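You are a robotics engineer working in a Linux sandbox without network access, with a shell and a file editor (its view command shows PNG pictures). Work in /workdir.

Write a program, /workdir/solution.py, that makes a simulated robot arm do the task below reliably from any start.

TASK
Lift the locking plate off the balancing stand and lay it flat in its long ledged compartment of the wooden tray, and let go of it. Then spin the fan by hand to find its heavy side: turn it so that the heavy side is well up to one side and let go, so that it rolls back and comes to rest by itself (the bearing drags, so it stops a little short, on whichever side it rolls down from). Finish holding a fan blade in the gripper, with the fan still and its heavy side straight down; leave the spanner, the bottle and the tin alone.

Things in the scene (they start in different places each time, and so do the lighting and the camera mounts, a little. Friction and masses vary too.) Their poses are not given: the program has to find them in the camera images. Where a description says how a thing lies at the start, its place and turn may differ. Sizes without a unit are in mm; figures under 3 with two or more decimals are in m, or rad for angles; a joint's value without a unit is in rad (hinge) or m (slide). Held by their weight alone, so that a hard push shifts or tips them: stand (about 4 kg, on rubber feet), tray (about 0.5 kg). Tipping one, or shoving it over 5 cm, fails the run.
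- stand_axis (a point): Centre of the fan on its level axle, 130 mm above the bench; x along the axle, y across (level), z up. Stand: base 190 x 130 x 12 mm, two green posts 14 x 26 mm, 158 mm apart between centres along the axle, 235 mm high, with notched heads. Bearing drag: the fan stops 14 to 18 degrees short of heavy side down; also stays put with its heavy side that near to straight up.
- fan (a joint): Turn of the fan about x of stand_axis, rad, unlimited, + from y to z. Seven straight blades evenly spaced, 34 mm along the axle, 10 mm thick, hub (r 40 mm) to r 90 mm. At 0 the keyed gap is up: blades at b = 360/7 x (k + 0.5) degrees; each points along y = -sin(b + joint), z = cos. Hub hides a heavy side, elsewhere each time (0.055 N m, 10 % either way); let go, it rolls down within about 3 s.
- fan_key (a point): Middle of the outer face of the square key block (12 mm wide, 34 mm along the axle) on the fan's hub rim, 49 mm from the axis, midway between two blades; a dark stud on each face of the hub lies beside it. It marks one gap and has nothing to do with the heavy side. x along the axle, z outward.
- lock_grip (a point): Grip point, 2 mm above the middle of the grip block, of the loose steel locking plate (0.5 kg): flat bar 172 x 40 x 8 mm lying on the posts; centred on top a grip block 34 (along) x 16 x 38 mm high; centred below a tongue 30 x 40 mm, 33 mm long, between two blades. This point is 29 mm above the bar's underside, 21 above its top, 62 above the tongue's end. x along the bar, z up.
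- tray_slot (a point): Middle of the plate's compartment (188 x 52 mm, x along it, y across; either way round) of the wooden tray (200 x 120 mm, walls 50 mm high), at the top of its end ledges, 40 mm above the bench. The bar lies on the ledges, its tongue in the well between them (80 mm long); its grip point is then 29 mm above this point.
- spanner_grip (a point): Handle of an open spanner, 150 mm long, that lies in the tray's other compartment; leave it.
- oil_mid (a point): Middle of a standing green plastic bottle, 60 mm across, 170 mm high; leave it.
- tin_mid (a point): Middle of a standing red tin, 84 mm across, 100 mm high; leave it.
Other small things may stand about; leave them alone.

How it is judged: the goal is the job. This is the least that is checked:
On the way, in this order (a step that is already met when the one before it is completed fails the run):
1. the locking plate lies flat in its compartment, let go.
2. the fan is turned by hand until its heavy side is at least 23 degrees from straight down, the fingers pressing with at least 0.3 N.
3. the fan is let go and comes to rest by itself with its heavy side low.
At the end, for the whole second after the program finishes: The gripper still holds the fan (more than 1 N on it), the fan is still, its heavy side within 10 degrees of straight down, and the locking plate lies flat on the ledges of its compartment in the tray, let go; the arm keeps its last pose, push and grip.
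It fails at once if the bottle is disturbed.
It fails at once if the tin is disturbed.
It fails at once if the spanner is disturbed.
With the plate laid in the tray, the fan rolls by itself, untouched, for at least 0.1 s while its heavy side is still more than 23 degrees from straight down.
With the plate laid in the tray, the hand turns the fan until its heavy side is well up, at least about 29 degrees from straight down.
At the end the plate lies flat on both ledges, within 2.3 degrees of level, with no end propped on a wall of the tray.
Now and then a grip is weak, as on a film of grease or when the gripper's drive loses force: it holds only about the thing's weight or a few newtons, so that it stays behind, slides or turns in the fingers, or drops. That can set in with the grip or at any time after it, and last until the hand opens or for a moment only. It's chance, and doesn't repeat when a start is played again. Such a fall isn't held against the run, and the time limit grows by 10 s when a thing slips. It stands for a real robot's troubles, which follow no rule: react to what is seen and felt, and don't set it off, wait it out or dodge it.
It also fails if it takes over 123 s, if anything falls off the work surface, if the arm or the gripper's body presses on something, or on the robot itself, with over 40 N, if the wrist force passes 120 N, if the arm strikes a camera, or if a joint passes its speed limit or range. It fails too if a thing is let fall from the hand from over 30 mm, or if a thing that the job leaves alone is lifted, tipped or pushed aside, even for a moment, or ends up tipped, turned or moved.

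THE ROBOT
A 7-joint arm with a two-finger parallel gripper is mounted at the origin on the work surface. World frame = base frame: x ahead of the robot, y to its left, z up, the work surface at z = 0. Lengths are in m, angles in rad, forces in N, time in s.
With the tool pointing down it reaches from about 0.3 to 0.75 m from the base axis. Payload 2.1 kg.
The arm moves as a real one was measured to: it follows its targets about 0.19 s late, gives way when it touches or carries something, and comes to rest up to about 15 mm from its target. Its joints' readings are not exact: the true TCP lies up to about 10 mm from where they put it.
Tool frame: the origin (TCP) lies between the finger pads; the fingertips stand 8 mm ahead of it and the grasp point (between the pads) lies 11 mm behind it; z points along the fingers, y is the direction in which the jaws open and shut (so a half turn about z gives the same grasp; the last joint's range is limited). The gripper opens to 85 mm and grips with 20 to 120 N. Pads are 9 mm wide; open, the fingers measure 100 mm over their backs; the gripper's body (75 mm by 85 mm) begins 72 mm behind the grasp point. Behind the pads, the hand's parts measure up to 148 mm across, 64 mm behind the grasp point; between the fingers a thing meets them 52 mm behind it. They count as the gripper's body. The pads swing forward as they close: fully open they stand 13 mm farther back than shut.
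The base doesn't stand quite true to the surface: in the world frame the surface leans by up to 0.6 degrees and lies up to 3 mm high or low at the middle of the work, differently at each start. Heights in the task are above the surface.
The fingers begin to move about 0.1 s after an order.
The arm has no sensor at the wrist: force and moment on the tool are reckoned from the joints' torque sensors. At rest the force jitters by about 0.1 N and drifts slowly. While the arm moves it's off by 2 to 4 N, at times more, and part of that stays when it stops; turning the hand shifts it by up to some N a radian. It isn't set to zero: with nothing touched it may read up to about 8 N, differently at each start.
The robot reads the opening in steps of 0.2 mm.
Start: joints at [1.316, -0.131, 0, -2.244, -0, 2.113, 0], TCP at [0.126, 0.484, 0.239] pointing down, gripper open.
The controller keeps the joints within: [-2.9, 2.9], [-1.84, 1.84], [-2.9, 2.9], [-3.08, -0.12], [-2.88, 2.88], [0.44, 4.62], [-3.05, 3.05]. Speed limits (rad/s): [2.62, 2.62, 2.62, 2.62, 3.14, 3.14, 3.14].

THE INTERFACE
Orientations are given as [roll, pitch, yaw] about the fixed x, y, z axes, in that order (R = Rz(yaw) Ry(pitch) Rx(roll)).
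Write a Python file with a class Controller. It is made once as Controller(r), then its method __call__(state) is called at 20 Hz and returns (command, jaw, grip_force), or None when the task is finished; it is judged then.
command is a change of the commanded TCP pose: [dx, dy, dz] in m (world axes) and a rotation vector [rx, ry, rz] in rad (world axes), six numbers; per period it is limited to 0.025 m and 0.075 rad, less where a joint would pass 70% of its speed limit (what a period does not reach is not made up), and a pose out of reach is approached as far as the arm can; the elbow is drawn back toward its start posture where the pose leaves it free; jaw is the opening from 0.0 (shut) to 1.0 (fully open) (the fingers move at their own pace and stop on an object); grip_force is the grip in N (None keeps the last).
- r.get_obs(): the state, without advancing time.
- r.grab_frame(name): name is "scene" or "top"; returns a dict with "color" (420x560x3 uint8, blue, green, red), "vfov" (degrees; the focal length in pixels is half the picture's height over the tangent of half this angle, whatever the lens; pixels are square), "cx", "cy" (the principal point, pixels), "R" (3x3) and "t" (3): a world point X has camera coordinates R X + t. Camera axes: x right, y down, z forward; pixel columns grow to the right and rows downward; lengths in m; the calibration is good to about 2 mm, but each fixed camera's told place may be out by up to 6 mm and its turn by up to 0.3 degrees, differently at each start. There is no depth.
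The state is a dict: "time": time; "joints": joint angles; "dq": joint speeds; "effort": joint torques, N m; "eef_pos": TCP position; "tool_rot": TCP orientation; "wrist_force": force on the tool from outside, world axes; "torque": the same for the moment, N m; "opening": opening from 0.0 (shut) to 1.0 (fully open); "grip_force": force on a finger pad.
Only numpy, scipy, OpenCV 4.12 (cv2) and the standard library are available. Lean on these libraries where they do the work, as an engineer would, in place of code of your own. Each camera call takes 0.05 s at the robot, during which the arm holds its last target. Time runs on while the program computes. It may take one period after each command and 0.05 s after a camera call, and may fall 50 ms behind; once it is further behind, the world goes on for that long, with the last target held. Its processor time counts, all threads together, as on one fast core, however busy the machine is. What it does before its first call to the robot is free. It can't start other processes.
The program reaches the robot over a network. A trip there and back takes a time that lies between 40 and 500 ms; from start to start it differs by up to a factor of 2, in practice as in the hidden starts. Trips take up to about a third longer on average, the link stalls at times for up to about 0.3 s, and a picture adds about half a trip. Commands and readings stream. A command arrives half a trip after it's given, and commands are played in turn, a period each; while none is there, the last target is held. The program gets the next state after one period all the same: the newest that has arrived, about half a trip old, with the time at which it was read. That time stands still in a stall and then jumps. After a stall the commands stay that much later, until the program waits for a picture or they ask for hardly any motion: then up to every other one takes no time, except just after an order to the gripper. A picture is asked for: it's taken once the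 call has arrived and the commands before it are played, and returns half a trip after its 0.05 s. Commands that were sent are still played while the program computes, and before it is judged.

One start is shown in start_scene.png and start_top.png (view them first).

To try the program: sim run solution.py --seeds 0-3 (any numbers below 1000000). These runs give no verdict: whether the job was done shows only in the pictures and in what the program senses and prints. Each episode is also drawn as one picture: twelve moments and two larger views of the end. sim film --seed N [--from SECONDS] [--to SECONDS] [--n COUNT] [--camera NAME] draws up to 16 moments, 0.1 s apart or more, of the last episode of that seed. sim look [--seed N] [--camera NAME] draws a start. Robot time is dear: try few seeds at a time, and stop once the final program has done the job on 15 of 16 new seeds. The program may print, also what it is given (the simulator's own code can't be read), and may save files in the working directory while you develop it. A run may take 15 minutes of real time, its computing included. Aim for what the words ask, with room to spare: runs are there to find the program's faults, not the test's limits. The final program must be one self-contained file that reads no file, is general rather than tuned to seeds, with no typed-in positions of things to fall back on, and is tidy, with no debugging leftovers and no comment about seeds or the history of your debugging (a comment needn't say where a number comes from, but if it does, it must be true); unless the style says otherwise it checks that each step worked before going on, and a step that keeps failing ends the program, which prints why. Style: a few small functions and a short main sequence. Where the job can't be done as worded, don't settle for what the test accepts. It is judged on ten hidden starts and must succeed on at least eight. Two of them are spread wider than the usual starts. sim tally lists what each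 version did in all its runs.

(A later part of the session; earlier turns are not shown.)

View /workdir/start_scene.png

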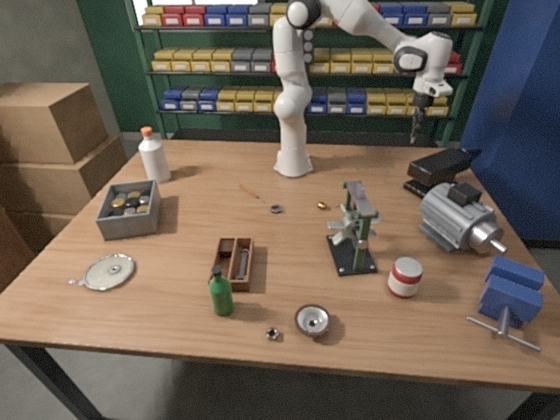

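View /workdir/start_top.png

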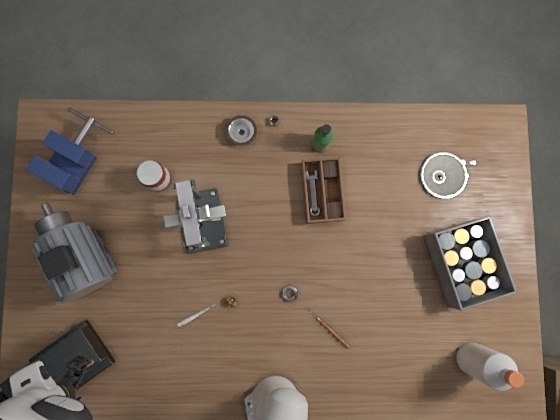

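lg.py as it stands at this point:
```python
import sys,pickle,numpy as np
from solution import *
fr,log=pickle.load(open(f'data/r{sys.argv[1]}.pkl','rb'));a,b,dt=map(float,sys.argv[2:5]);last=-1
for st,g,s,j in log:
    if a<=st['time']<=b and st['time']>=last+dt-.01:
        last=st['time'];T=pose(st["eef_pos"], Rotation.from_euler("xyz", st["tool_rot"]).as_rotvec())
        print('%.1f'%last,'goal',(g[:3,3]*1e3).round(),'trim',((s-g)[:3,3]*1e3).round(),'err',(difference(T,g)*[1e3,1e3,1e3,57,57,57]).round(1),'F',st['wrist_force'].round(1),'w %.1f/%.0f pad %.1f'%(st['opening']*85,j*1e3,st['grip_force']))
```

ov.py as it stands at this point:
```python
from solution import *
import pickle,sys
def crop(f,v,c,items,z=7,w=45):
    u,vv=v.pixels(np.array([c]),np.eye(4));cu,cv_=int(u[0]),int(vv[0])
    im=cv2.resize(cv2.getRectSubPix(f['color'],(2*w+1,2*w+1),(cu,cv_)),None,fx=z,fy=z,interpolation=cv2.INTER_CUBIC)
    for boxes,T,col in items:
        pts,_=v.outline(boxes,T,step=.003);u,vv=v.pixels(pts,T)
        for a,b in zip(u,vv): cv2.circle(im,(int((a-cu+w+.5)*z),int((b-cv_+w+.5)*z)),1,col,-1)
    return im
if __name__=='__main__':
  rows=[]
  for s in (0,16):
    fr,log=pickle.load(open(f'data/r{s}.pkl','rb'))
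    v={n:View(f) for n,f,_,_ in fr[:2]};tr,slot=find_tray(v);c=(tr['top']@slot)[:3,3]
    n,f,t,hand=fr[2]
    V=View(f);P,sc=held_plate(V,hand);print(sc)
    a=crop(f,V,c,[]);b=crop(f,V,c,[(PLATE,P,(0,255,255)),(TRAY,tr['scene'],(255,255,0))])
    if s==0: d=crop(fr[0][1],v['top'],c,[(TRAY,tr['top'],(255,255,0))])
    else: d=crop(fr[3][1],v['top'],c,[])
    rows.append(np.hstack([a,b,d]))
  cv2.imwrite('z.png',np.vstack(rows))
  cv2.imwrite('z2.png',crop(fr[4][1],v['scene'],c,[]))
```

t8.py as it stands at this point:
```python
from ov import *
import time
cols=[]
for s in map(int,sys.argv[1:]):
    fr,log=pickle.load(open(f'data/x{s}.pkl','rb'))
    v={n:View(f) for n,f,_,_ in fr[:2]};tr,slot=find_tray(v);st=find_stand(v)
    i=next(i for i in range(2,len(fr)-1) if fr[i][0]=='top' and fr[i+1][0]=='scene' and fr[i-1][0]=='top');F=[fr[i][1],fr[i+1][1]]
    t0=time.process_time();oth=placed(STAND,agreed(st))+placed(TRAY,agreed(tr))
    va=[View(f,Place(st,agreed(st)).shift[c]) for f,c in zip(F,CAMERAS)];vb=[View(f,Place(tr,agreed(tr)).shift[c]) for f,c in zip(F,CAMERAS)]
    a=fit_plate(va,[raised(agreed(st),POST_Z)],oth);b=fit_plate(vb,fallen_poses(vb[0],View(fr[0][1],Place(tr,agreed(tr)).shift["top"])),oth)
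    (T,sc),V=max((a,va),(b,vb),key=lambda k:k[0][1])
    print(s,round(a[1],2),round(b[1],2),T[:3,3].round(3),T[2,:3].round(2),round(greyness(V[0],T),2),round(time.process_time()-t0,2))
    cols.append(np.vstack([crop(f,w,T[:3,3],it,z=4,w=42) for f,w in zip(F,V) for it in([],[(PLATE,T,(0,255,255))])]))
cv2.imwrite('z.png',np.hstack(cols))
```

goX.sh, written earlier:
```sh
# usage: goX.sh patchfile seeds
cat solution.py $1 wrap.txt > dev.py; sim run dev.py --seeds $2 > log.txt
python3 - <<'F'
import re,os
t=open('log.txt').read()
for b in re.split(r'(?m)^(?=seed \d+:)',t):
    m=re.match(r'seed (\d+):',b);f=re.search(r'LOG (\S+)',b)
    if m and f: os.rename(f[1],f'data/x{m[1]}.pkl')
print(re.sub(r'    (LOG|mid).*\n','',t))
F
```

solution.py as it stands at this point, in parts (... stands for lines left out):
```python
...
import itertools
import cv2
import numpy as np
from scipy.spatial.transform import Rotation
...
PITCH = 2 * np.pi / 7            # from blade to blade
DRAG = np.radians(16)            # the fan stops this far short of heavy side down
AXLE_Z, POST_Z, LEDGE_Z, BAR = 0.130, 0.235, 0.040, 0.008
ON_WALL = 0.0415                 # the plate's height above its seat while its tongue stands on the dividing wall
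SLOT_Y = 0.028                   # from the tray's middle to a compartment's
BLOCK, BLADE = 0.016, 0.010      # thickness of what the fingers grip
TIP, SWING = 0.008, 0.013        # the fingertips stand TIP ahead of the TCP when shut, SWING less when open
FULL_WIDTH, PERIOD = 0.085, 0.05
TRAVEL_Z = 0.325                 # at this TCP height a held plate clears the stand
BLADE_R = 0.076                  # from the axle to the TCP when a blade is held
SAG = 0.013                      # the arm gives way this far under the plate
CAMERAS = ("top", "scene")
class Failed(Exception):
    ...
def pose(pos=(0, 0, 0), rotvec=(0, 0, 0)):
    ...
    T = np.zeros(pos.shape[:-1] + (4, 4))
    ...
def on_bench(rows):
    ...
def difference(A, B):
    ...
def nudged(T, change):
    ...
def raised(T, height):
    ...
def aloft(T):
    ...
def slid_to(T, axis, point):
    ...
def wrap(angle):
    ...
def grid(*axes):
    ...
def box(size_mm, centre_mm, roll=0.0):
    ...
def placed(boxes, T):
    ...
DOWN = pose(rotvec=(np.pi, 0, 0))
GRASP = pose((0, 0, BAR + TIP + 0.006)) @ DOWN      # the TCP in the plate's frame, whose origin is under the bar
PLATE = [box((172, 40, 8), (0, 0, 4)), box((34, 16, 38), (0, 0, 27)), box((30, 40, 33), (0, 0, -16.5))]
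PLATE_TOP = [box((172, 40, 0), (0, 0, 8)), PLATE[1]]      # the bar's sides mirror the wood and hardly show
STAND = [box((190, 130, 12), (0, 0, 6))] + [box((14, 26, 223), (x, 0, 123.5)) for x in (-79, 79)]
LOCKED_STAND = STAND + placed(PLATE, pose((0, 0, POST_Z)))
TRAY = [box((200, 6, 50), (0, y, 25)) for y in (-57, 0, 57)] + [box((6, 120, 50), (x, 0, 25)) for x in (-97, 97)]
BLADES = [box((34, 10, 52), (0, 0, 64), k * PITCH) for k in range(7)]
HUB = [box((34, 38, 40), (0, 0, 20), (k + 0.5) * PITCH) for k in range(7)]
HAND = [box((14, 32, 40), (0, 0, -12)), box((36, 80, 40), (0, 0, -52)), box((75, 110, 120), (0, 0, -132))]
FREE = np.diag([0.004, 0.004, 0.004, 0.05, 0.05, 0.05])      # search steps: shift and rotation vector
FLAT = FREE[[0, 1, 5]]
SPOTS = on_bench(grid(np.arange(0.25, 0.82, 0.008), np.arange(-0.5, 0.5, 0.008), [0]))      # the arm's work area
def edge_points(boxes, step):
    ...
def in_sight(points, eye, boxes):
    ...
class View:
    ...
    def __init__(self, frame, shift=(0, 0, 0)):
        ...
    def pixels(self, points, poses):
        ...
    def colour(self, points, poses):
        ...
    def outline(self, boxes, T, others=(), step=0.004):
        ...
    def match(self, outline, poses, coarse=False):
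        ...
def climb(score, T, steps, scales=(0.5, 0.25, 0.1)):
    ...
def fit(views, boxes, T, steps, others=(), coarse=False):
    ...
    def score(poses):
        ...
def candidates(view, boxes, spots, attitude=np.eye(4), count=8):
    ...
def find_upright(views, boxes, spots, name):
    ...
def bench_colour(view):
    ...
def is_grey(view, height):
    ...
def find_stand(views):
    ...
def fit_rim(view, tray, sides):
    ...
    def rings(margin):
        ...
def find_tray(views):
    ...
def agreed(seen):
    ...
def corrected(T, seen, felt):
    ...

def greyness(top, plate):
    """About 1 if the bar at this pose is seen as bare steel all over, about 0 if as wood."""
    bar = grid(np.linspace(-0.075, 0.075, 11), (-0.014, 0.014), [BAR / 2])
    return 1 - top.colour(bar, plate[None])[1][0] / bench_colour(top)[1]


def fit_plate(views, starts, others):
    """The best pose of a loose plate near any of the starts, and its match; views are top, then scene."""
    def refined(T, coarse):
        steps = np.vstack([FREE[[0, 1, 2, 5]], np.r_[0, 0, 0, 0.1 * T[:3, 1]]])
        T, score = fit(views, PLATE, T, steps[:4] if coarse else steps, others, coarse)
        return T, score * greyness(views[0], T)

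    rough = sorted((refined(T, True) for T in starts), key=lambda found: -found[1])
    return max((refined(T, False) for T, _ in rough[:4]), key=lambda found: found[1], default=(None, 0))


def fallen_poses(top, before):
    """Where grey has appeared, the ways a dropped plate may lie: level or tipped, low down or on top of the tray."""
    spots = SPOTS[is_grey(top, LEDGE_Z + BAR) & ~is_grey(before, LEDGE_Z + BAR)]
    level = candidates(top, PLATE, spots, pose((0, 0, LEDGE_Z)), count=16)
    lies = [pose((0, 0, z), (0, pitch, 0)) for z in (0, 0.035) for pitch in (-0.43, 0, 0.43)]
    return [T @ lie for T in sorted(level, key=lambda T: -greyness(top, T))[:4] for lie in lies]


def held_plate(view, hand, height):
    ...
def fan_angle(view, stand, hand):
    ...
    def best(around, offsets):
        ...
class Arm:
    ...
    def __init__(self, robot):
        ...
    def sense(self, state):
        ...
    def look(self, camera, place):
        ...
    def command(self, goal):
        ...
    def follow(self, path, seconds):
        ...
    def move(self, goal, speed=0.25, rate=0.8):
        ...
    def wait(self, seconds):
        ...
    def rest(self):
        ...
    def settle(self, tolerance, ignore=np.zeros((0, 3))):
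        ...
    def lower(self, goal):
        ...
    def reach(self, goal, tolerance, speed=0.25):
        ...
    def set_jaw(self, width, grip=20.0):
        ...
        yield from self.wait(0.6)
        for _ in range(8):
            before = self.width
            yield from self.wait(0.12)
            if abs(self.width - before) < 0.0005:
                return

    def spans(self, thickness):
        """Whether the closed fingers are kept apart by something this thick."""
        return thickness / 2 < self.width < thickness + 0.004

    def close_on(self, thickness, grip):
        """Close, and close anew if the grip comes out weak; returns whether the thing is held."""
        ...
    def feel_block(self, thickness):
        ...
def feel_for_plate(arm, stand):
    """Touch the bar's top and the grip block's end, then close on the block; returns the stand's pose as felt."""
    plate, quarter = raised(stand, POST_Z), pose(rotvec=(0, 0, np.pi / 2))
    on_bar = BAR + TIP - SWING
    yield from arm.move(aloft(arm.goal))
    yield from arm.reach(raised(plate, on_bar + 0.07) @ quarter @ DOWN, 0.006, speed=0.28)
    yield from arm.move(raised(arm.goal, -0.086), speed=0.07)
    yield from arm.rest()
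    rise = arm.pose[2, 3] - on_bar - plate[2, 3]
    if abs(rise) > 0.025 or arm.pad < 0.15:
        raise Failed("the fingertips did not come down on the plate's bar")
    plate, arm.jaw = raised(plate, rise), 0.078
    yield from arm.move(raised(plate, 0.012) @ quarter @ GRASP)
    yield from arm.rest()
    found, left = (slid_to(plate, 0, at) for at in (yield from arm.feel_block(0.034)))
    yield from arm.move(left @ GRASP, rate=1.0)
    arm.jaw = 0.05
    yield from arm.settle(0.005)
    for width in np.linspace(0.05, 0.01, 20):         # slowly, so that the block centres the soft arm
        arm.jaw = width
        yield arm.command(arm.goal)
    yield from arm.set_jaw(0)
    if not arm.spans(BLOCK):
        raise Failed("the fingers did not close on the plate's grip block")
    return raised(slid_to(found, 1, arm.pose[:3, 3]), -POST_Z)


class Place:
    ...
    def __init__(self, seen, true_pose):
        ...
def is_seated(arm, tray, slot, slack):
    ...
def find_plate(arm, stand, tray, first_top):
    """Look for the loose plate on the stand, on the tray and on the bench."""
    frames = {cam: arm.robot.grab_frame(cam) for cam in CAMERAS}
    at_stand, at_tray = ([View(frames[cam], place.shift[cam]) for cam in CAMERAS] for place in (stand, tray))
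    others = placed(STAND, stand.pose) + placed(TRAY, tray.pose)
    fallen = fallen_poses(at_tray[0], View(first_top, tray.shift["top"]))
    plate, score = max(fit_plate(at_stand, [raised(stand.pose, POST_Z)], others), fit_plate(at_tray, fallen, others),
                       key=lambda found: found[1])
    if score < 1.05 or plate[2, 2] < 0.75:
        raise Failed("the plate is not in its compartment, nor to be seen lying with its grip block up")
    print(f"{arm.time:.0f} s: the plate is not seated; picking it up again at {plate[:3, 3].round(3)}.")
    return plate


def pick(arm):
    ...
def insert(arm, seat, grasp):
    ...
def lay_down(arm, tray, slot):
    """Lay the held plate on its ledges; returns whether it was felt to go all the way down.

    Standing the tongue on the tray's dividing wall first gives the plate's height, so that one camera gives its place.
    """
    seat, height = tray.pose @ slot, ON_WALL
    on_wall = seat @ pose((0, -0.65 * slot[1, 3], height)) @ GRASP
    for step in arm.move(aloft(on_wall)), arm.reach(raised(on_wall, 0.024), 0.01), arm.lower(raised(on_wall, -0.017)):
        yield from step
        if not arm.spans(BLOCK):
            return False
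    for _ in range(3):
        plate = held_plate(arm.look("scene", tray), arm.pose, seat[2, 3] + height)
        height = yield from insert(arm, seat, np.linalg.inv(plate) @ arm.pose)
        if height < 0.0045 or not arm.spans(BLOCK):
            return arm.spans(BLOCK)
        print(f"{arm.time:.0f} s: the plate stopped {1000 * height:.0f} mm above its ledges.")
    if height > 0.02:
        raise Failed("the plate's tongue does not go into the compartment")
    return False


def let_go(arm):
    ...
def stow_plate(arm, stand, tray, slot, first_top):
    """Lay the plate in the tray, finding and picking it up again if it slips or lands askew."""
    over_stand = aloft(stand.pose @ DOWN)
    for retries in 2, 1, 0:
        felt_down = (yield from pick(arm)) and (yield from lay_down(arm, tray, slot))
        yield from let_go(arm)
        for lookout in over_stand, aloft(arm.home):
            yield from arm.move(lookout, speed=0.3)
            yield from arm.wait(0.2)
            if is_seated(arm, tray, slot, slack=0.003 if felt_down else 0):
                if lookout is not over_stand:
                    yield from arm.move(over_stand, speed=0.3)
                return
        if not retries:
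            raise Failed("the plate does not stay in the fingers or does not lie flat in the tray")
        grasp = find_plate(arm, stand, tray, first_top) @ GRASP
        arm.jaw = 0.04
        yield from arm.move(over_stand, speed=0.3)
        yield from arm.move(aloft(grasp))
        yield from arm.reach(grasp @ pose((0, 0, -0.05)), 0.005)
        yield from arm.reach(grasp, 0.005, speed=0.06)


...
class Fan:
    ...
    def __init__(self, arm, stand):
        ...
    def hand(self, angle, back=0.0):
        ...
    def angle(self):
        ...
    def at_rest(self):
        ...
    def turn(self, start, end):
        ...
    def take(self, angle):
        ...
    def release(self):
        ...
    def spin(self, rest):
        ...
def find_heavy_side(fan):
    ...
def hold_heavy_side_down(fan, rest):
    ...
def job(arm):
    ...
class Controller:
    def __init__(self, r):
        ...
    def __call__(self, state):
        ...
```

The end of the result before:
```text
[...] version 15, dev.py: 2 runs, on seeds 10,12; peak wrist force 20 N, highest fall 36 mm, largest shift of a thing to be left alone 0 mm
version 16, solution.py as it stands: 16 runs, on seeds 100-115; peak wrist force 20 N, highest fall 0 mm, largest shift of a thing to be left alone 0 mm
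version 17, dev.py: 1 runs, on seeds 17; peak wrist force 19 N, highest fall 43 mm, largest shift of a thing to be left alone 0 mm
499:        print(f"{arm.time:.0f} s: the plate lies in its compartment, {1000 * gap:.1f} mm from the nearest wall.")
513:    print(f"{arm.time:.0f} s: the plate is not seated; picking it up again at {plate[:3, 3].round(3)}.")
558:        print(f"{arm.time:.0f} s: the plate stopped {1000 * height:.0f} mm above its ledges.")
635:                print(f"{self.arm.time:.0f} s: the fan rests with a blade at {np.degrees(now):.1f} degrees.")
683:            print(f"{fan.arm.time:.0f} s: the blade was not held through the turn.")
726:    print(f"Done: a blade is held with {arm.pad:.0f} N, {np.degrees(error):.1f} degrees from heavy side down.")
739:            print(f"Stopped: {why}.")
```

```bash
cd /workdir; cp data/x17.pkl data/r17.pkl; python3 lg.py 17 17 22 .4 | cut -c1-150; python3 lg.py 17 33 42 .3 | cut -c1-150; cat > t10.py <<'E'
from ov import *
cols=[]
for s in map(int,sys.argv[1:]):
  fr,log=pickle.load(open(f'data/x{s}.pkl','rb'))
  v={n:View(f) for n,f,_,_ in fr[:2]};st=find_stand(v);S=agreed(st)
  for i in [i for i in range(2,len(fr)-1) if fr[i][0]=='top' and fr[i+1][0]=='scene' and fr[i-1][0]=='top']:
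    F=[fr[i][1],fr[i+1][1]];va=[View(f,Place(st,S).shift[c]) for f,c in zip(F,CAMERAS)]
    T,sc=fit_plate(va,[raised(S,POST_Z)],placed(STAND,S));print(s,(difference(np.linalg.inv(S)@T,pose((0,0,POST_Z)))*[1e3,1e3,1e3,57,57,57]).round(1),sc)
    cols.append(np.vstack([np.hstack([crop(f,w,T[:3,3]-[0,0,.03],it,z=5,w=42) for it in([],[(PLATE,T,(0,255,255))])]) for f,w in zip(F,va)]))
cv2.imwrite('z.png',np.hstack(cols))
E
python3 t10.py 17
```

View /workdir/z.png

```text
17.0 goal [574. 229. 266.] trim [5. 1. 2.] err [-1.3  2.1 -0.8  0.5  0.1  0. ] F [ 4.8  0.5 -1.5] w 48.4/27 pad 0.0
17.5 goal [574. 229. 266.] trim [5. 1. 2.] err [-1.2  2.1 -0.8  0.5  0.1  0. ] F [ 4.6  0.6 -1.4] w 30.6/0 pad 0.0
17.9 goal [574. 229. 266.] trim [5. 1. 2.] err [ 0.8 -1.8 -0.5  0.2 -0.1 -0.1] F [4.4 0.8 1. ] w 15.3/0 pad 21.0
18.3 goal [574. 229. 266.] trim [5. 1. 2.] err [ 0.8 -1.7 -0.5  0.3 -0.1 -0.1] F [ 4.   0.3 -0.9] w 15.3/0 pad 20.6
18.7 goal [574. 229. 266.] trim [5. 1. 2.] err [ 1.2 -1.7  0.   0.3 -0.1 -0.1] F [ 5.2  0.9 -4.3] w 12.7/0 pad 101.9
19.1 goal [574. 229. 266.] trim [5. 1. 2.] err [ 1.2 -1.5 -0.2  0.3 -0.1 -0.1] F [ 3.5  0.2 -0.2] w 12.7/0 pad 102.4
19.5 goal [574. 227. 272.] trim [ 5.  1. 15.] err [ 0.9  0.2 -6.7  0.3 -0.1 -0.1] F [3.4 0.1 0. ] w 12.7/0 pad 102.5
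19.9 goal [574. 227. 322.] trim [ 5.  1. 15.] err [  0.6   0.  -54.3   0.3   0.1  -0.1] F [ 4.5  0.8 -8.1] w 12.7/0 pad 101.7
20.3 goal [574. 227. 325.] trim [ 5.  1. 15.] err [  3.6   3.6 -18.7   0.2   0.2   0.1] F [ 4.   0.6 -7.1] w 12.7/0 pad 101.7
20.7 goal [569. 197. 325.] trim [ 5.  1. 15.] err [12.4 35.3  7.9  0.6 -0.5  0.5] F [ 4.6  1.  -2.6] w 24.0/0 pad 0.0
21.1 goal [551.  83. 325.] trim [ 5.  1. 15.] err [ 33.3 134.9   9.3   0.5  -0.5   0.6] F [ 5.9  2.4 -1.1] w 0.0/0 pad 0.0
21.5 goal [530. -52. 325.] trim [ 5.  1. 15.] err [ 44.5 180.2  12.   -0.    0.5   0.4] F [ 5.1  1.4 -1.5] w 0.0/0 pad 0.0
22.0 goal [ 511. -174.  325.] trim [ 5.  1. 15.] err [ 3.950e+01  1.614e+02  1.380e+01  1.000e-01  7.000e-01 -0.000e+00] F [ 5.6  1.  -2.2] w 0.0/0 pa
33.0 goal [566. 235. 325.] trim [5. 1. 2.] err [-118.6   57.4    1.5    0.8    0.    16.5] F [ 4.1 -0.2 -0.5] w 40.0/40 pad 0.0
33.3 goal [580. 229. 325.] trim [5. 1. 2.] err [-49.4  18.6  -0.6   0.4  -0.9   6.5] F [ 4.8 -0.2 -0.6] w 40.0/40 pad 0.0
33.6 goal [587. 232. 324.] trim [5. 1. 2.] err [-10.4  -7.2  -2.1  -0.7  -0.4  -1.1] F [ 4.4 -0.3 -1.3] w 40.0/40 pad 0.0
34.0 goal [587. 232. 323.] trim [5. 1. 2.] err [ 1.3 -1.8  0.1 -0.7 -1.  -1.1] F [ 4.5 -1.1 -1.6] w 40.0/40 pad 0.0
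34.3 goal [587. 232. 323.] trim [5. 1. 2.] err [ 2.6 -0.1 -1.5 -0.6 -0.9 -1. ] F [ 4.5 -1.2 -0.7] w 40.0/40 pad 0.0
34.6 goal [587. 232. 323.] trim [5. 1. 2.] err [ 2.6 -0.  -1.8 -0.5 -0.8 -1. ] F [ 4.5 -0.9 -0.6] w 40.0/40 pad 0.0
34.9 goal [587. 232. 323.] trim [5. 1. 2.] err [ 2.4  0.5 -2.  -0.4 -0.7 -1. ] F [ 4.5 -1.1 -0.7] w 40.0/40 pad 0.0
35.2 goal [587. 232. 323.] trim [5. 1. 2.] err [ 2.3  0.8 -2.  -0.3 -0.7 -0.9] F [ 4.6 -1.2 -0.7] w 40.0/40 pad 0.0
35.5 goal [587. 232. 316.] trim [5. 1. 2.] err [ 2.1  1.1  4.7 -0.2 -0.7 -0.9] F [ 4.5 -1.3 -0.6] w 40.0/40 pad 0.0
35.9 goal [588. 232. 292.] trim [5. 1. 2.] err [ 1.7  1.2 28.4 -0.1 -0.6 -0.9] F [ 4.5 -1.2 -0.4] w 40.0/40 pad 0.0
36.2 goal [588. 232. 275.] trim [5. 1. 2.] err [ 1.4  1.2 37.7 -0.4 -0.  -0.9] F [ 4.1 -0.6 -0. ] w 40.0/40 pad 0.0
36.5 goal [588. 232. 273.] trim [5. 1. 2.] err [ 3.8  1.4 24.3 -0.4  0.1 -0.9] F [ 1.5 -0.2  6.2] w 40.0/40 pad 2.8
36.8 goal [588. 232. 273.] trim [5. 1. 2.] err [ 5.5  1.3 18.7 -0.3 -0.3 -1. ] F [3.6 0.7 0.6] w 40.0/40 pad 0.0
37.1 goal [588. 232. 273.] trim [5. 1. 2.] err [ 3.1  1.9 -0.1 -0.5  0.5 -0.8] F [ 3.1  0.1 -0.4] w 40.0/40 pad 0.0
37.5 goal [588. 232. 273.] trim [5. 1. 2.] err [ 3.4  2.  -0.1 -0.5  0.4 -0.8] F [ 3.   0.1 -0.2] w 40.0/0 pad 0.0
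37.8 goal [588. 232. 273.] trim [5. 1. 2.] err [ 3.3  2.2 -0.1 -0.4  0.5 -0.8] F [ 3.  -0.1 -0.2] w 10.4/0 pad 0.0
38.1 goal [588. 232. 273.] trim [5. 1. 2.] err [ 3.3  2.3 -0.1 -0.4  0.5 -0.8] F [ 3.   0.  -0.2] w 0.0/0 pad 0.0
38.4 goal [588. 232. 273.] trim [5. 1. 2.] err [ 3.3  2.4 -0.1 -0.3  0.5 -0.8] F [ 2.9  0.1 -0.2] w 0.0/0 pad 0.0
38.8 goal [588. 232. 273.] trim [5. 1. 2.] err [ 3.2  2.5 -0.  -0.3  0.5 -0.8] F [ 2.9  0.2 -0.3] w 0.0/0 pad 0.0
39.0 goal [588. 232. 273.] trim [5. 1. 2.] err [ 3.2  2.5 -0.  -0.3  0.5 -0.8] F [ 2.9  0.1 -0.3] w 0.0/34 pad 0.0
39.4 goal [588. 232. 273.] trim [5. 1. 2.] err [ 3.2  2.6 -0.  -0.3  0.5 -0.8] F [ 3.   0.1 -0.2] w 20.9/34 pad 0.0
39.7 goal [588. 232. 275.] trim [5. 1. 2.] err [ 3.1  2.6 -2.4 -0.2  0.5 -0.8] F [ 3.1  0.1 -0.2] w 34.0/34 pad 0.0
40.0 goal [588. 232. 298.] trim [5. 1. 2.] err [  3.1   2.7 -24.9  -0.2   0.5  -0.8] F [ 3.1  0.2 -0.2] w 34.0/34 pad 0.0
40.3 goal [588. 232. 319.] trim [5. 1. 2.] err [  5.4   3.8 -41.7  -0.    0.1  -0.8] F [ 3.5 -0.1 -2.5] w 34.0/34 pad 0.0
40.6 goal [580. 229. 325.] trim [5. 1. 2.] err [ 15.    7.7 -28.    0.4  -1.3   0.8] F [ 3.5  0.3 -1.8] w 34.0/34 pad 0.0
40.9 goal [578. 228. 325.] trim [5. 1. 2.] err [17.   8.6 -8.6  0.5 -1.4  1.4] F [ 4.5  0.9 -1.8] w 34.0/34 pad 0.0
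41.5 goal [575. 230. 325.] trim [5. 1. 2.] err [14.5  3.6 -3.5  0.2 -0.7 -0.2] F [ 4.8  1.9 -2. ] w 34.0/34 pad 0.0
41.8 goal [521. 260. 325.] trim [5. 1. 2.] err [ 68.3 -27.   -3.5   0.3  -0.6  -7.9] F [ 4.7  1.9 -1.9] w 34.0/34 pad 0.0
17 [11.   1.9  7.4  0.  -0.9  2.1] 1.1951443
17 [ -9.6  -0.2 -11.6   0.1  -4.3  -0. ] 0.8258126
```

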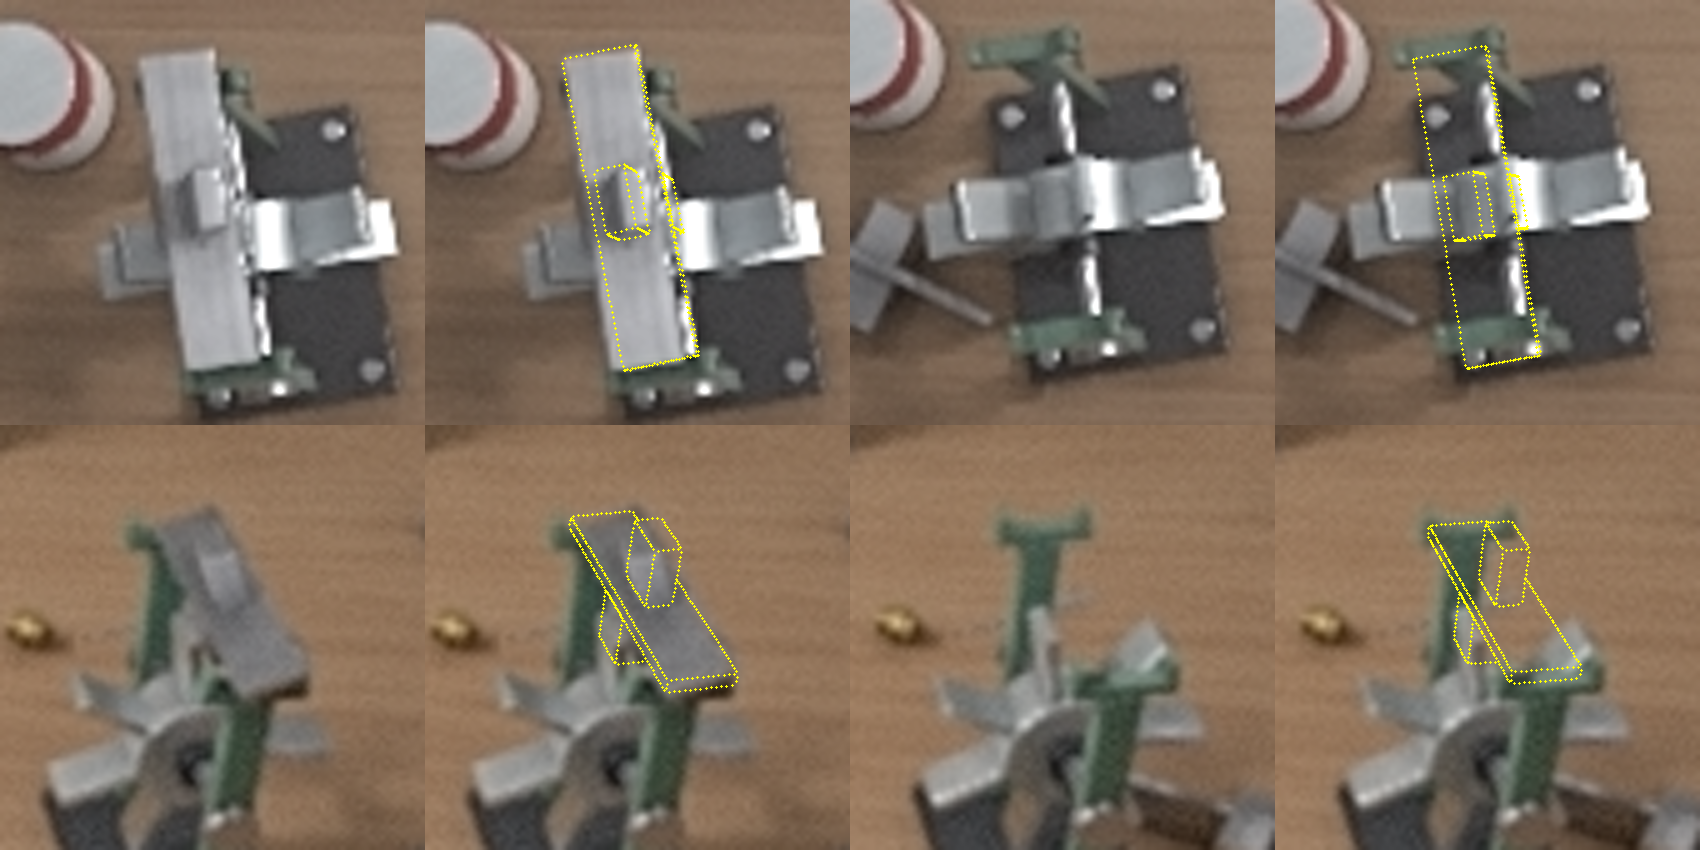

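```bash
cd /workdir; python3 - <<'E'
t=open('solution.py').read()
def between(a,b,new):
    global t
    i=t.index(a);j=t.index(b,i);t=t[:i]+new+t[j:]
def rep(a,b):
    global t
    assert a in t,a; t=t.replace(a,b)
between('def fit_plate','def fallen_poses','''def fit_plate(views, starts, others):
    """The best pose of a loose plate near any of the starts, and its match; views are top, then scene."""
    def refined(T, coarse):
        tilts = np.c_[np.zeros((2, 3)), [[0.15], [0.1]] * T[:3, :2].T]
        steps = FREE[[0, 1, 2, 5]] if coarse else np.vstack([FREE[[0, 1, 2, 5]], tilts])
        T, score = fit(views, PLATE if coarse else PLATE_TOP, T, steps, others, coarse)
        return T, score * greyness(views[0], T)

    rolled = [T @ pose(rotvec=(roll, 0, 0)) for T in starts for roll in (-0.3, 0, 0.3)]
    rough = sorted((refined(T, True) for T in rolled), key=lambda found: -found[1])
    return max((refined(T, False) for T, _ in rough[:4]), key=lambda found: found[1], default=(None, 0))


''')
between('''    for width in np.linspace(0.05, 0.01, 20)''','    if not arm.spans(BLOCK)','''    yield from arm.close_slowly()
''')
rep('''    def spans(''','''    def close_slowly(self):
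        """Close so slowly that the thing between the fingers draws the soft arm to its middle."""
        for width in np.arange(self.jaw, 0.009, -0.002):
            self.jaw = width
            yield self.command(self.goal)
        yield from self.set_jaw(0)

    def spans(''')
rep("arm.jaw = 0.04\n","arm.jaw = 0.06\n")
rep('''        yield from arm.reach(grasp, 0.005, speed=0.06)
''','''        yield from arm.reach(grasp, 0.005, speed=0.06)
        yield from arm.close_slowly()
''')
open('solution.py','w').write(t)
E
python3 t8.py 6 9 10 12 13 14 15 17; python3 t10.py 17
```

View /workdir/z.png

```text
6 0.77 0.79 [ 0.657 -0.295  0.045] [-0.03 -0.28  0.96] 0.48 1.1
9 0.86 2.61 [ 0.534 -0.224  0.08 ] [0. 0. 1.] 0.96 0.98
10 1.66 1.26 [0.574 0.155 0.234] [-0.01  0.    1.  ] 0.86 1.15
12 1.96 0.39 [0.62  0.237 0.229] [0.05 0.02 1.  ] 0.91 1.1
13 0.74 1.65 [0.596 0.026 0.035] [-0.43  0.02  0.9 ] 0.76 1.15
14 0.44 1.37 [ 0.611 -0.209  0.017] [0.01 0.77 0.64] 0.54 1.22
15 0.56 0.79 [ 0.629 -0.216  0.039] [-0.15 -0.66  0.74] 0.51 1.33
17 1.76 1.28 [0.573 0.239 0.236] [0.03 0.4  0.92] 0.92 1.46
17 [11.6  9.6  1.2 23.5 -1.8 -0.6] 1.7590971
17 [ -9.9   1.3 -12.   11.8  -6.    0.2] 0.81707335
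```

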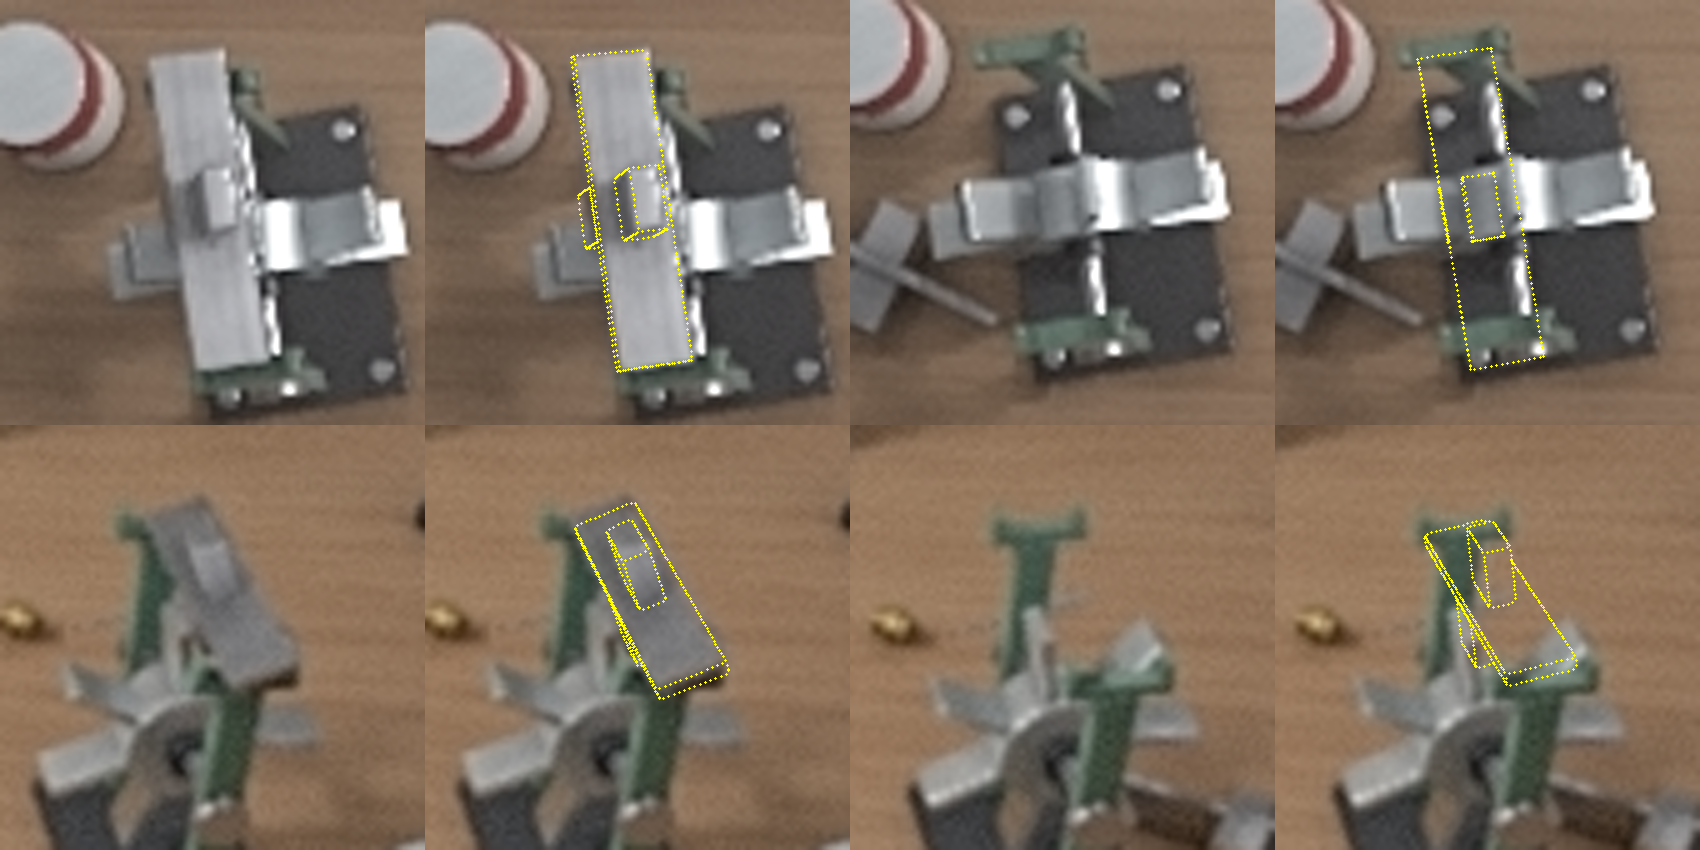

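```bash
cd /workdir; sed -i 's/if score < 1.05 or plate\[2, 2\] < 0.75:/if score < 1.35 or plate[2, 2] < 0.8:/' solution.py
(sed '/^def find_heavy_side/,$d' pB.txt; echo 'COND = lambda s: s.pose[2,3] > 0.28') > p1.txt; bash goX.sh p1.txt 17,20
(sed '/^def find_heavy_side/,$d' pB.txt; echo 'COND = lambda s: True') > p1.txt; bash goX.sh p1.txt 21
(cat pB.txt; echo 'COND = lambda s: s.goal[2,3] < 0.07') > p1.txt; bash goX.sh p1.txt 22
```

```text
seed 17: ran (99.71 s, 2.02 s of it while the program computed)
  peaks (forces smoothed over 0.04 s; joint_speed as a share of its limit): {'wrist_N': 18.56, 'joint_speed': 0.42}
  printed:
    DROP at 20.05 [0.578 0.228 0.281]
    26 s: the plate is not seated; picking it up again at [0.581 0.232 0.241].
    59 s: the plate lies in its compartment, 4.4 mm from the nearest wall.
    60 s: the fan rests with a blade at -8.6 degrees.
    76 s: the fan rests with a blade at -8.6 degrees.
    90 s: the fan rests with a blade at -8.6 degrees.
    Done: a blade is held with 20 N, -1.1 degrees from heavy side down.
seed 20: ran (102.58 s, 2.16 s of it while the program computed)
  peaks (forces smoothed over 0.04 s; joint_speed as a share of its limit): {'wrist_N': 17.09, 'joint_speed': 0.42}
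  printed:
    DROP at 22.2917 [0.475 0.11  0.28 ]
    31 s: the plate is not seated; picking it up again at [0.479 0.107 0.236].
    63 s: the plate lies in its compartment, 3.2 mm from the nearest wall.
    64 s: the fan rests with a blade at 16.7 degrees.
    78 s: the fan rests with a blade at 17.1 degrees.
    92 s: the fan rests with a blade at 16.7 degrees.
    Done: a blade is held with 22 N, 1.9 degrees from heavy side down.
seed 17 drawn, picture: /workdir/pics/film_71_17.png
seed 20 drawn, picture: /workdir/pics/film_71_20.png
2 run

seed 21: ran (91.44 s, 1.87 s of it while the program computed)
  peaks (forces smoothed over 0.04 s; joint_speed as a share of its limit): {'wrist_N': 20.26, 'joint_speed': 0.42}
  printed:
    DROP at 18.45 [0.66  0.045 0.262]
    25 s: the plate is not seated; picking it up again at [0.671 0.049 0.238].
    56 s: the plate lies in its compartment, 4.2 mm from the nearest wall.
    56 s: the fan rests with a blade at -16.7 degrees.
    69 s: the fan rests with a blade at 16.7 degrees.
    82 s: the fan rests with a blade at 16.7 degrees.
    Done: a blade is held with 20 N, 1.9 degrees from heavy side down.
seed 21 drawn, picture: /workdir/pics/film_72_21.png
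1 run

seed 22: ran (37.92 s, 0.88 s of it while the program computed)
  peaks (forces smoothed over 0.04 s; joint_speed as a share of its limit): {'wrist_N': 17.61, 'joint_speed': 0.42}
  printed:
    DROP at 30.7333 [ 0.52  -0.159  0.09 ]
    36 s: the plate lies in its compartment, 3.1 mm from the nearest wall.
    Stopped: test over.
seed 22 drawn, picture: /workdir/pics/film_73_22.png
1 run
```

```bash
cd /workdir; for r in 200-203 204-207 208-211 212-215; do sim run solution.py --seeds $r | grep -v "drawn\|printed\|^4 run" | sed 's/(forces smoothed.*limit)//'; done; sim tally | tail -5; python3 - <<'E'
import cv2,glob,numpy as np
ims=[]
for s in range(200,216):
    m=cv2.imread(sorted(glob.glob(f'pics/film_*_{s}.png'))[-1])[675:]
    a=np.hstack([m[100:330,150:470],m[110:340,760:1080]]).copy();cv2.putText(a,str(s),(5,20),0,.7,(0,255,255),2);ims.append(a)
ims+=[0*ims[0]]*2
cv2.imwrite('z.png',np.vstack([np.hstack(ims[i*3:i*3+3]) for i in range(6)]))
E
```

View /workdir/z.png

```text
seed 200: ran (80.08 s, 0.93 s of it while the program computed)
  peaks : {'wrist_N': 17.23, 'joint_speed': 0.42}
    40 s: the plate lies in its compartment, 4.7 mm from the nearest wall.
    41 s: the fan rests with a blade at -0.4 degrees.
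    56 s: the fan rests with a blade at 0.0 degrees.
    69 s: the fan rests with a blade at 0.0 degrees.
    Done: a blade is held with 20 N, 0.1 degrees from heavy side down.
seed 201: ran (77.18 s, 0.91 s of it while the program computed)
  peaks : {'wrist_N': 15.88, 'joint_speed': 0.42}
    36 s: the plate lies in its compartment, 4.5 mm from the nearest wall.
    37 s: the fan rests with a blade at 24.9 degrees.
    52 s: the fan rests with a blade at 5.1 degrees.
    66 s: the fan rests with a blade at 5.1 degrees.
    Done: a blade is held with 20 N, -1.6 degrees from heavy side down.
seed 202: ran (89.47 s, 0.97 s of it while the program computed)
  peaks : {'wrist_N': 15.27, 'joint_speed': 0.44}
    37 s: the plate lies in its compartment, 3.6 mm from the nearest wall.
    38 s: the fan rests with a blade at 24.9 degrees.
    52 s: the fan rests with a blade at 25.3 degrees.
    66 s: the fan rests with a blade at 5.1 degrees.
    79 s: the fan rests with a blade at 5.1 degrees.
    Done: a blade is held with 21 N, 1.4 degrees from heavy side down.
seed 203: ran (79.09 s, 0.84 s of it while the program computed)
  peaks : {'wrist_N': 16.7, 'joint_speed': 0.42}
    38 s: the plate lies in its compartment, 4.1 mm from the nearest wall.
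    39 s: the fan rests with a blade at -9.4 degrees.
    55 s: the fan rests with a blade at 23.1 degrees.
    70 s: the fan rests with a blade at 23.1 degrees.
    Done: a blade is held with 23 N, -0.3 degrees from heavy side down.
seed 204: ran (78.14 s, 0.98 s of it while the program computed)
  peaks : {'wrist_N': 18.98, 'joint_speed': 0.42}
    40 s: the plate lies in its compartment, 5.0 mm from the nearest wall.
    41 s: the fan rests with a blade at -12.9 degrees.
    54 s: the fan rests with a blade at 20.1 degrees.
    68 s: the fan rests with a blade at 20.1 degrees.
    Done: a blade is held with 21 N, 2.3 degrees from heavy side down.
seed 205: ran (75.23 s, 0.96 s of it while the program computed)
  peaks : {'wrist_N': 16.84, 'joint_speed': 0.43}
    37 s: the plate lies in its compartment, 4.4 mm from the nearest wall.
    38 s: the fan rests with a blade at -2.6 degrees.
    52 s: the fan rests with a blade at -2.1 degrees.
    66 s: the fan rests with a blade at -2.1 degrees.
    Done: a blade is held with 20 N, -0.7 degrees from heavy side down.
seed 206: ran (78.76 s, 0.96 s of it while the program computed)
  peaks : {'wrist_N': 15.55, 'joint_speed': 0.42}
    38 s: the plate lies in its compartment, 3.5 mm from the nearest wall.
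    39 s: the fan rests with a blade at -14.6 degrees.
    54 s: the fan rests with a blade at 15.9 degrees.
    68 s: the fan rests with a blade at 15.9 degrees.
    Done: a blade is held with 24 N, 0.6 degrees from heavy side down.
seed 207: ran (77.23 s, 0.94 s of it while the program computed)
  peaks : {'wrist_N': 21.44, 'joint_speed': 0.43}
    38 s: the plate lies in its compartment, 5.0 mm from the nearest wall.
    39 s: the fan rests with a blade at 25.3 degrees.
    52 s: the fan rests with a blade at 5.6 degrees.
    66 s: the fan rests with a blade at 5.6 degrees.
    Done: a blade is held with 23 N, -1.1 degrees from heavy side down.
seed 208: ran (75.84 s, 0.97 s of it while the program computed)
  peaks : {'wrist_N': 16.97, 'joint_speed': 0.42}
    36 s: the plate lies in its compartment, 3.8 mm from the nearest wall.
    37 s: the fan rests with a blade at 7.7 degrees.
    53 s: the fan rests with a blade at -13.7 degrees.
    66 s: the fan rests with a blade at -14.1 degrees.
    Done: a blade is held with 20 N, 0.1 degrees from heavy side down.
seed 209: ran (82.13 s, 0.99 s of it while the program computed)
  peaks : {'wrist_N': 17.82, 'joint_speed': 0.42}
    31 s: the plate stopped 41 mm above its ledges.
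    41 s: the plate lies in its compartment, 5.1 mm from the nearest wall.
    42 s: the fan rests with a blade at -6.9 degrees.
    58 s: the fan rests with a blade at -6.9 degrees.
    71 s: the fan rests with a blade at -6.4 degrees.
    Done: a blade is held with 24 N, 0.6 degrees from heavy side down.
seed 210: ran (88.06 s, 0.97 s of it while the program computed)
  peaks : {'wrist_N': 17.18, 'joint_speed': 0.42}
    35 s: the plate stopped 5 mm above its ledges.
    45 s: the plate lies in its compartment, 2.9 mm from the nearest wall.
    46 s: the fan rests with a blade at 10.3 degrees.
    62 s: the fan rests with a blade at -9.0 degrees.
    74 s: the fan rests with a blade at -9.0 degrees.
    Done: a blade is held with 23 N, -0.7 degrees from heavy side down.
seed 211: ran (77.27 s, 1.02 s of it while the program computed)
  peaks : {'wrist_N': 17.79, 'joint_speed': 0.42}
    40 s: the plate lies in its compartment, 3.9 mm from the nearest wall.
    41 s: the fan rests with a blade at -15.9 degrees.
    54 s: the fan rests with a blade at 21.0 degrees.
    67 s: the fan rests with a blade at 21.4 degrees.
    Done: a blade is held with 24 N, 2.3 degrees from heavy side down.
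seed 212: ran (76.77 s, 0.85 s of it while the program computed)
  peaks : {'wrist_N': 17.39, 'joint_speed': 0.41}
    39 s: the plate lies in its compartment, 5.1 mm from the nearest wall.
    40 s: the fan rests with a blade at 24.4 degrees.
    55 s: the fan rests with a blade at 6.4 degrees.
    68 s: the fan rests with a blade at 6.4 degrees.
    Done: a blade is held with 23 N, 1.4 degrees from heavy side down.
seed 213: ran (74.12 s, 0.94 s of it while the program computed)
  peaks : {'wrist_N': 16.71, 'joint_speed': 0.42}
    37 s: the plate lies in its compartment, 5.0 mm from the nearest wall.
    38 s: the fan rests with a blade at -4.3 degrees.
    50 s: the fan rests with a blade at 25.3 degrees.
    62 s: the fan rests with a blade at 25.3 degrees.
    Done: a blade is held with 24 N, 0.6 degrees from heavy side down.
seed 214: ran (74.58 s, 0.88 s of it while the program computed)
  peaks : {'wrist_N': 17.39, 'joint_speed': 0.42}
    37 s: the plate lies in its compartment, 2.8 mm from the nearest wall.
    38 s: the fan rests with a blade at 0.9 degrees.
    52 s: the fan rests with a blade at -15.9 degrees.
    65 s: the fan rests with a blade at -15.4 degrees.
    Done: a blade is held with 23 N, 0.6 degrees from heavy side down.
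seed 215: ran (76.48 s, 0.84 s of it while the program computed)
  peaks : {'wrist_N': 20.18, 'joint_speed': 0.42}
    38 s: the plate lies in its compartment, 4.4 mm from the nearest wall.
    39 s: the fan rests with a blade at -17.1 degrees.
    54 s: the fan rests with a blade at -17.1 degrees.
    67 s: the fan rests with a blade at -17.1 degrees.
    Done: a blade is held with 20 N, 1.4 degrees from heavy side down.
version 17, dev.py: 1 runs, on seeds 17; peak wrist force 19 N, highest fall 43 mm, largest shift of a thing to be left alone 0 mm
version 18, dev.py: 2 runs, on seeds 17,20; peak wrist force 19 N, highest fall 35 mm, largest shift of a thing to be left alone 0 mm
version 19, dev.py: 1 runs, on seeds 21; peak wrist force 20 N, highest fall 0 mm, largest shift of a thing to be left alone 0 mm
version 20, dev.py: 1 runs, on seeds 22; peak wrist force 18 N, highest fall 6 mm, largest shift of a thing to be left alone 0 mm
version 21, solution.py as it stands: 16 runs, on seeds 200-215; peak wrist force 21 N, highest fall 0 mm, largest shift of a thing to be left alone 0 mm
```

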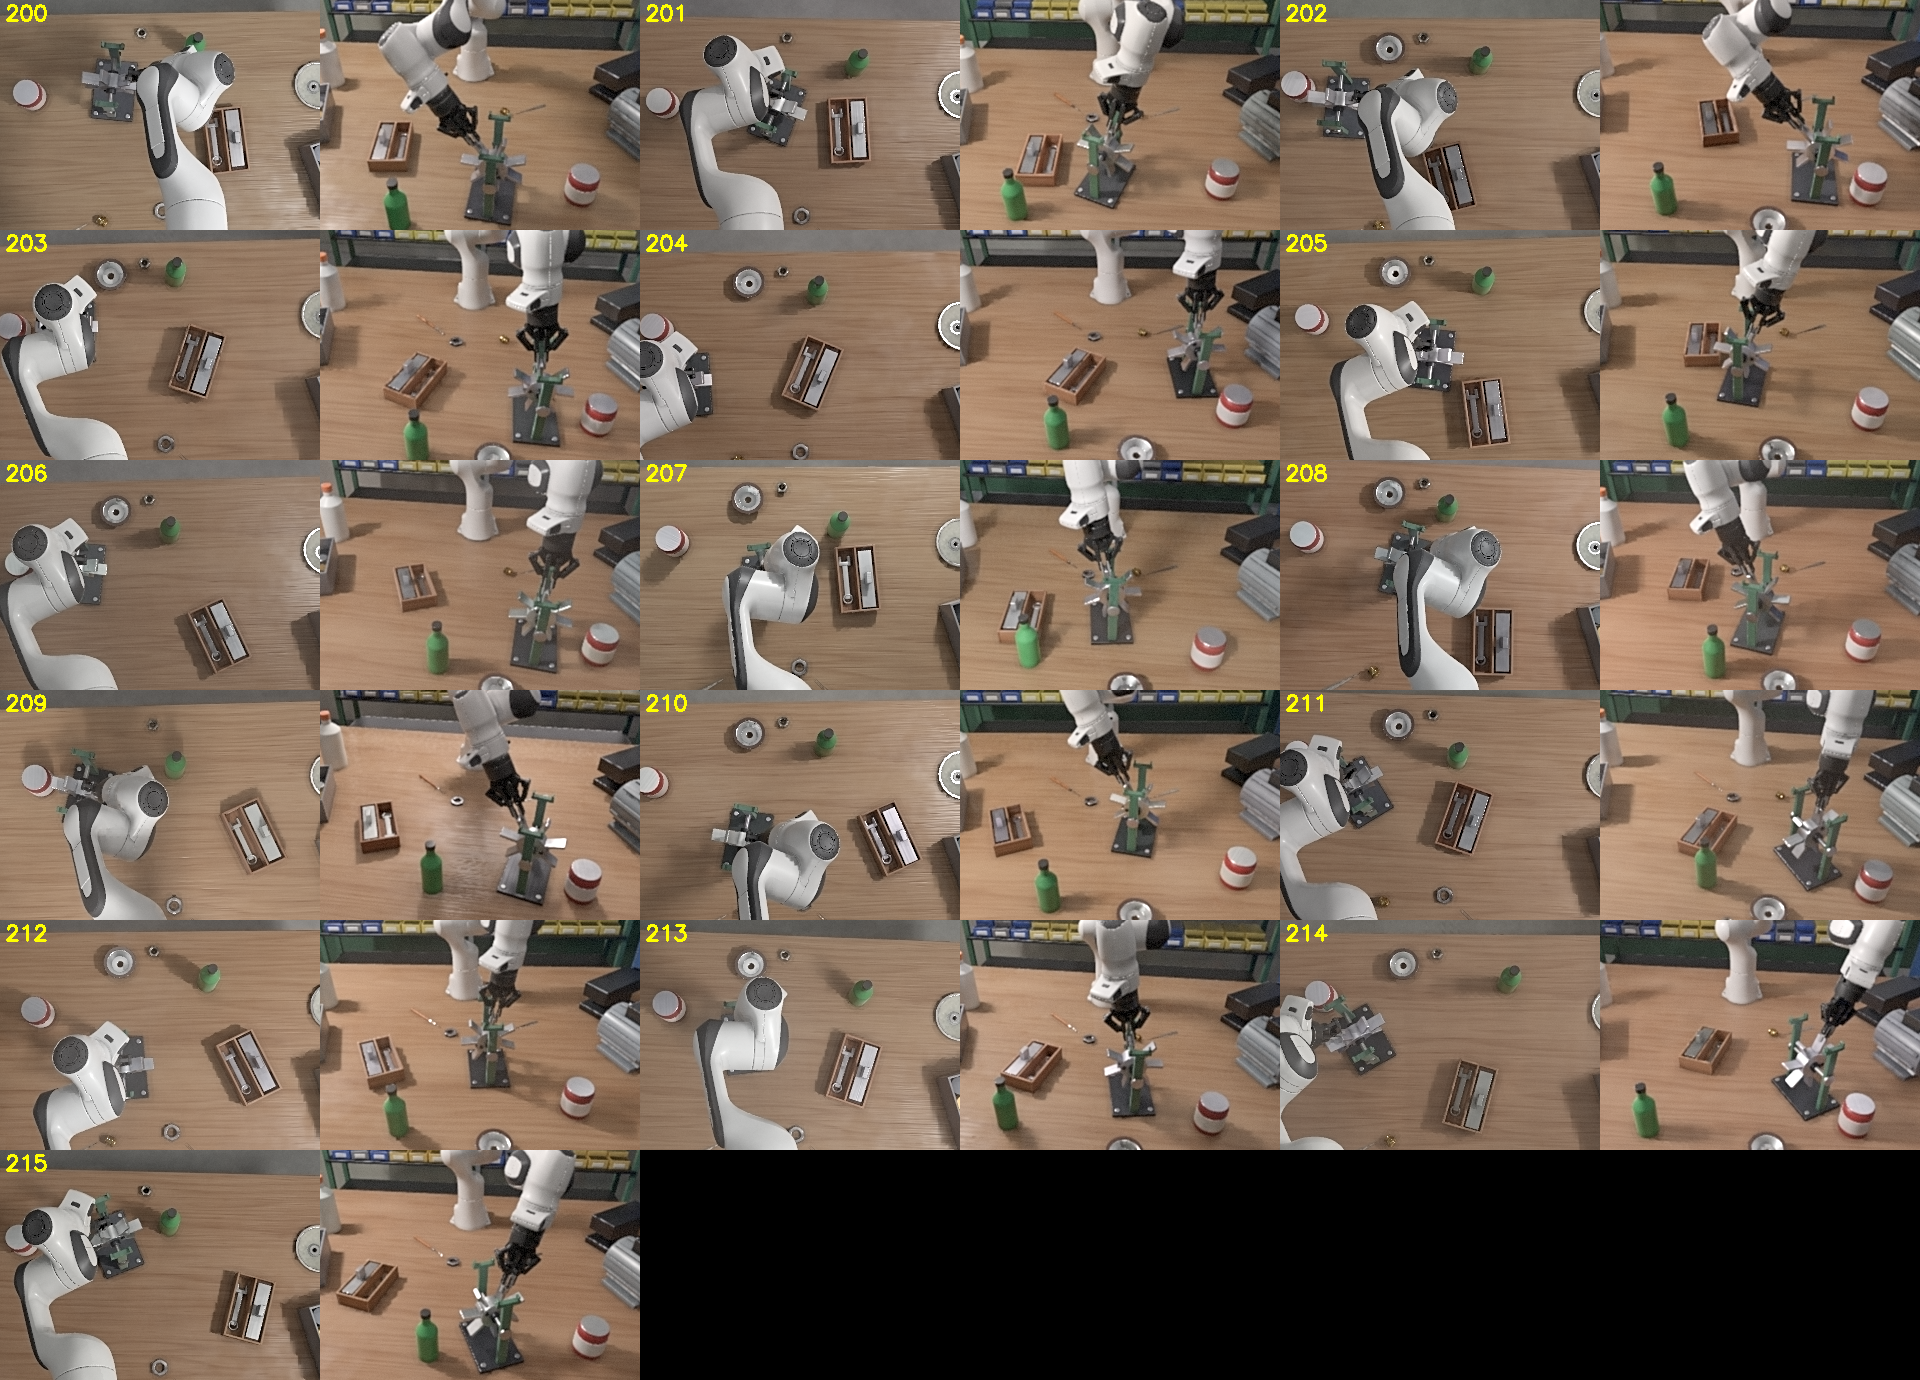

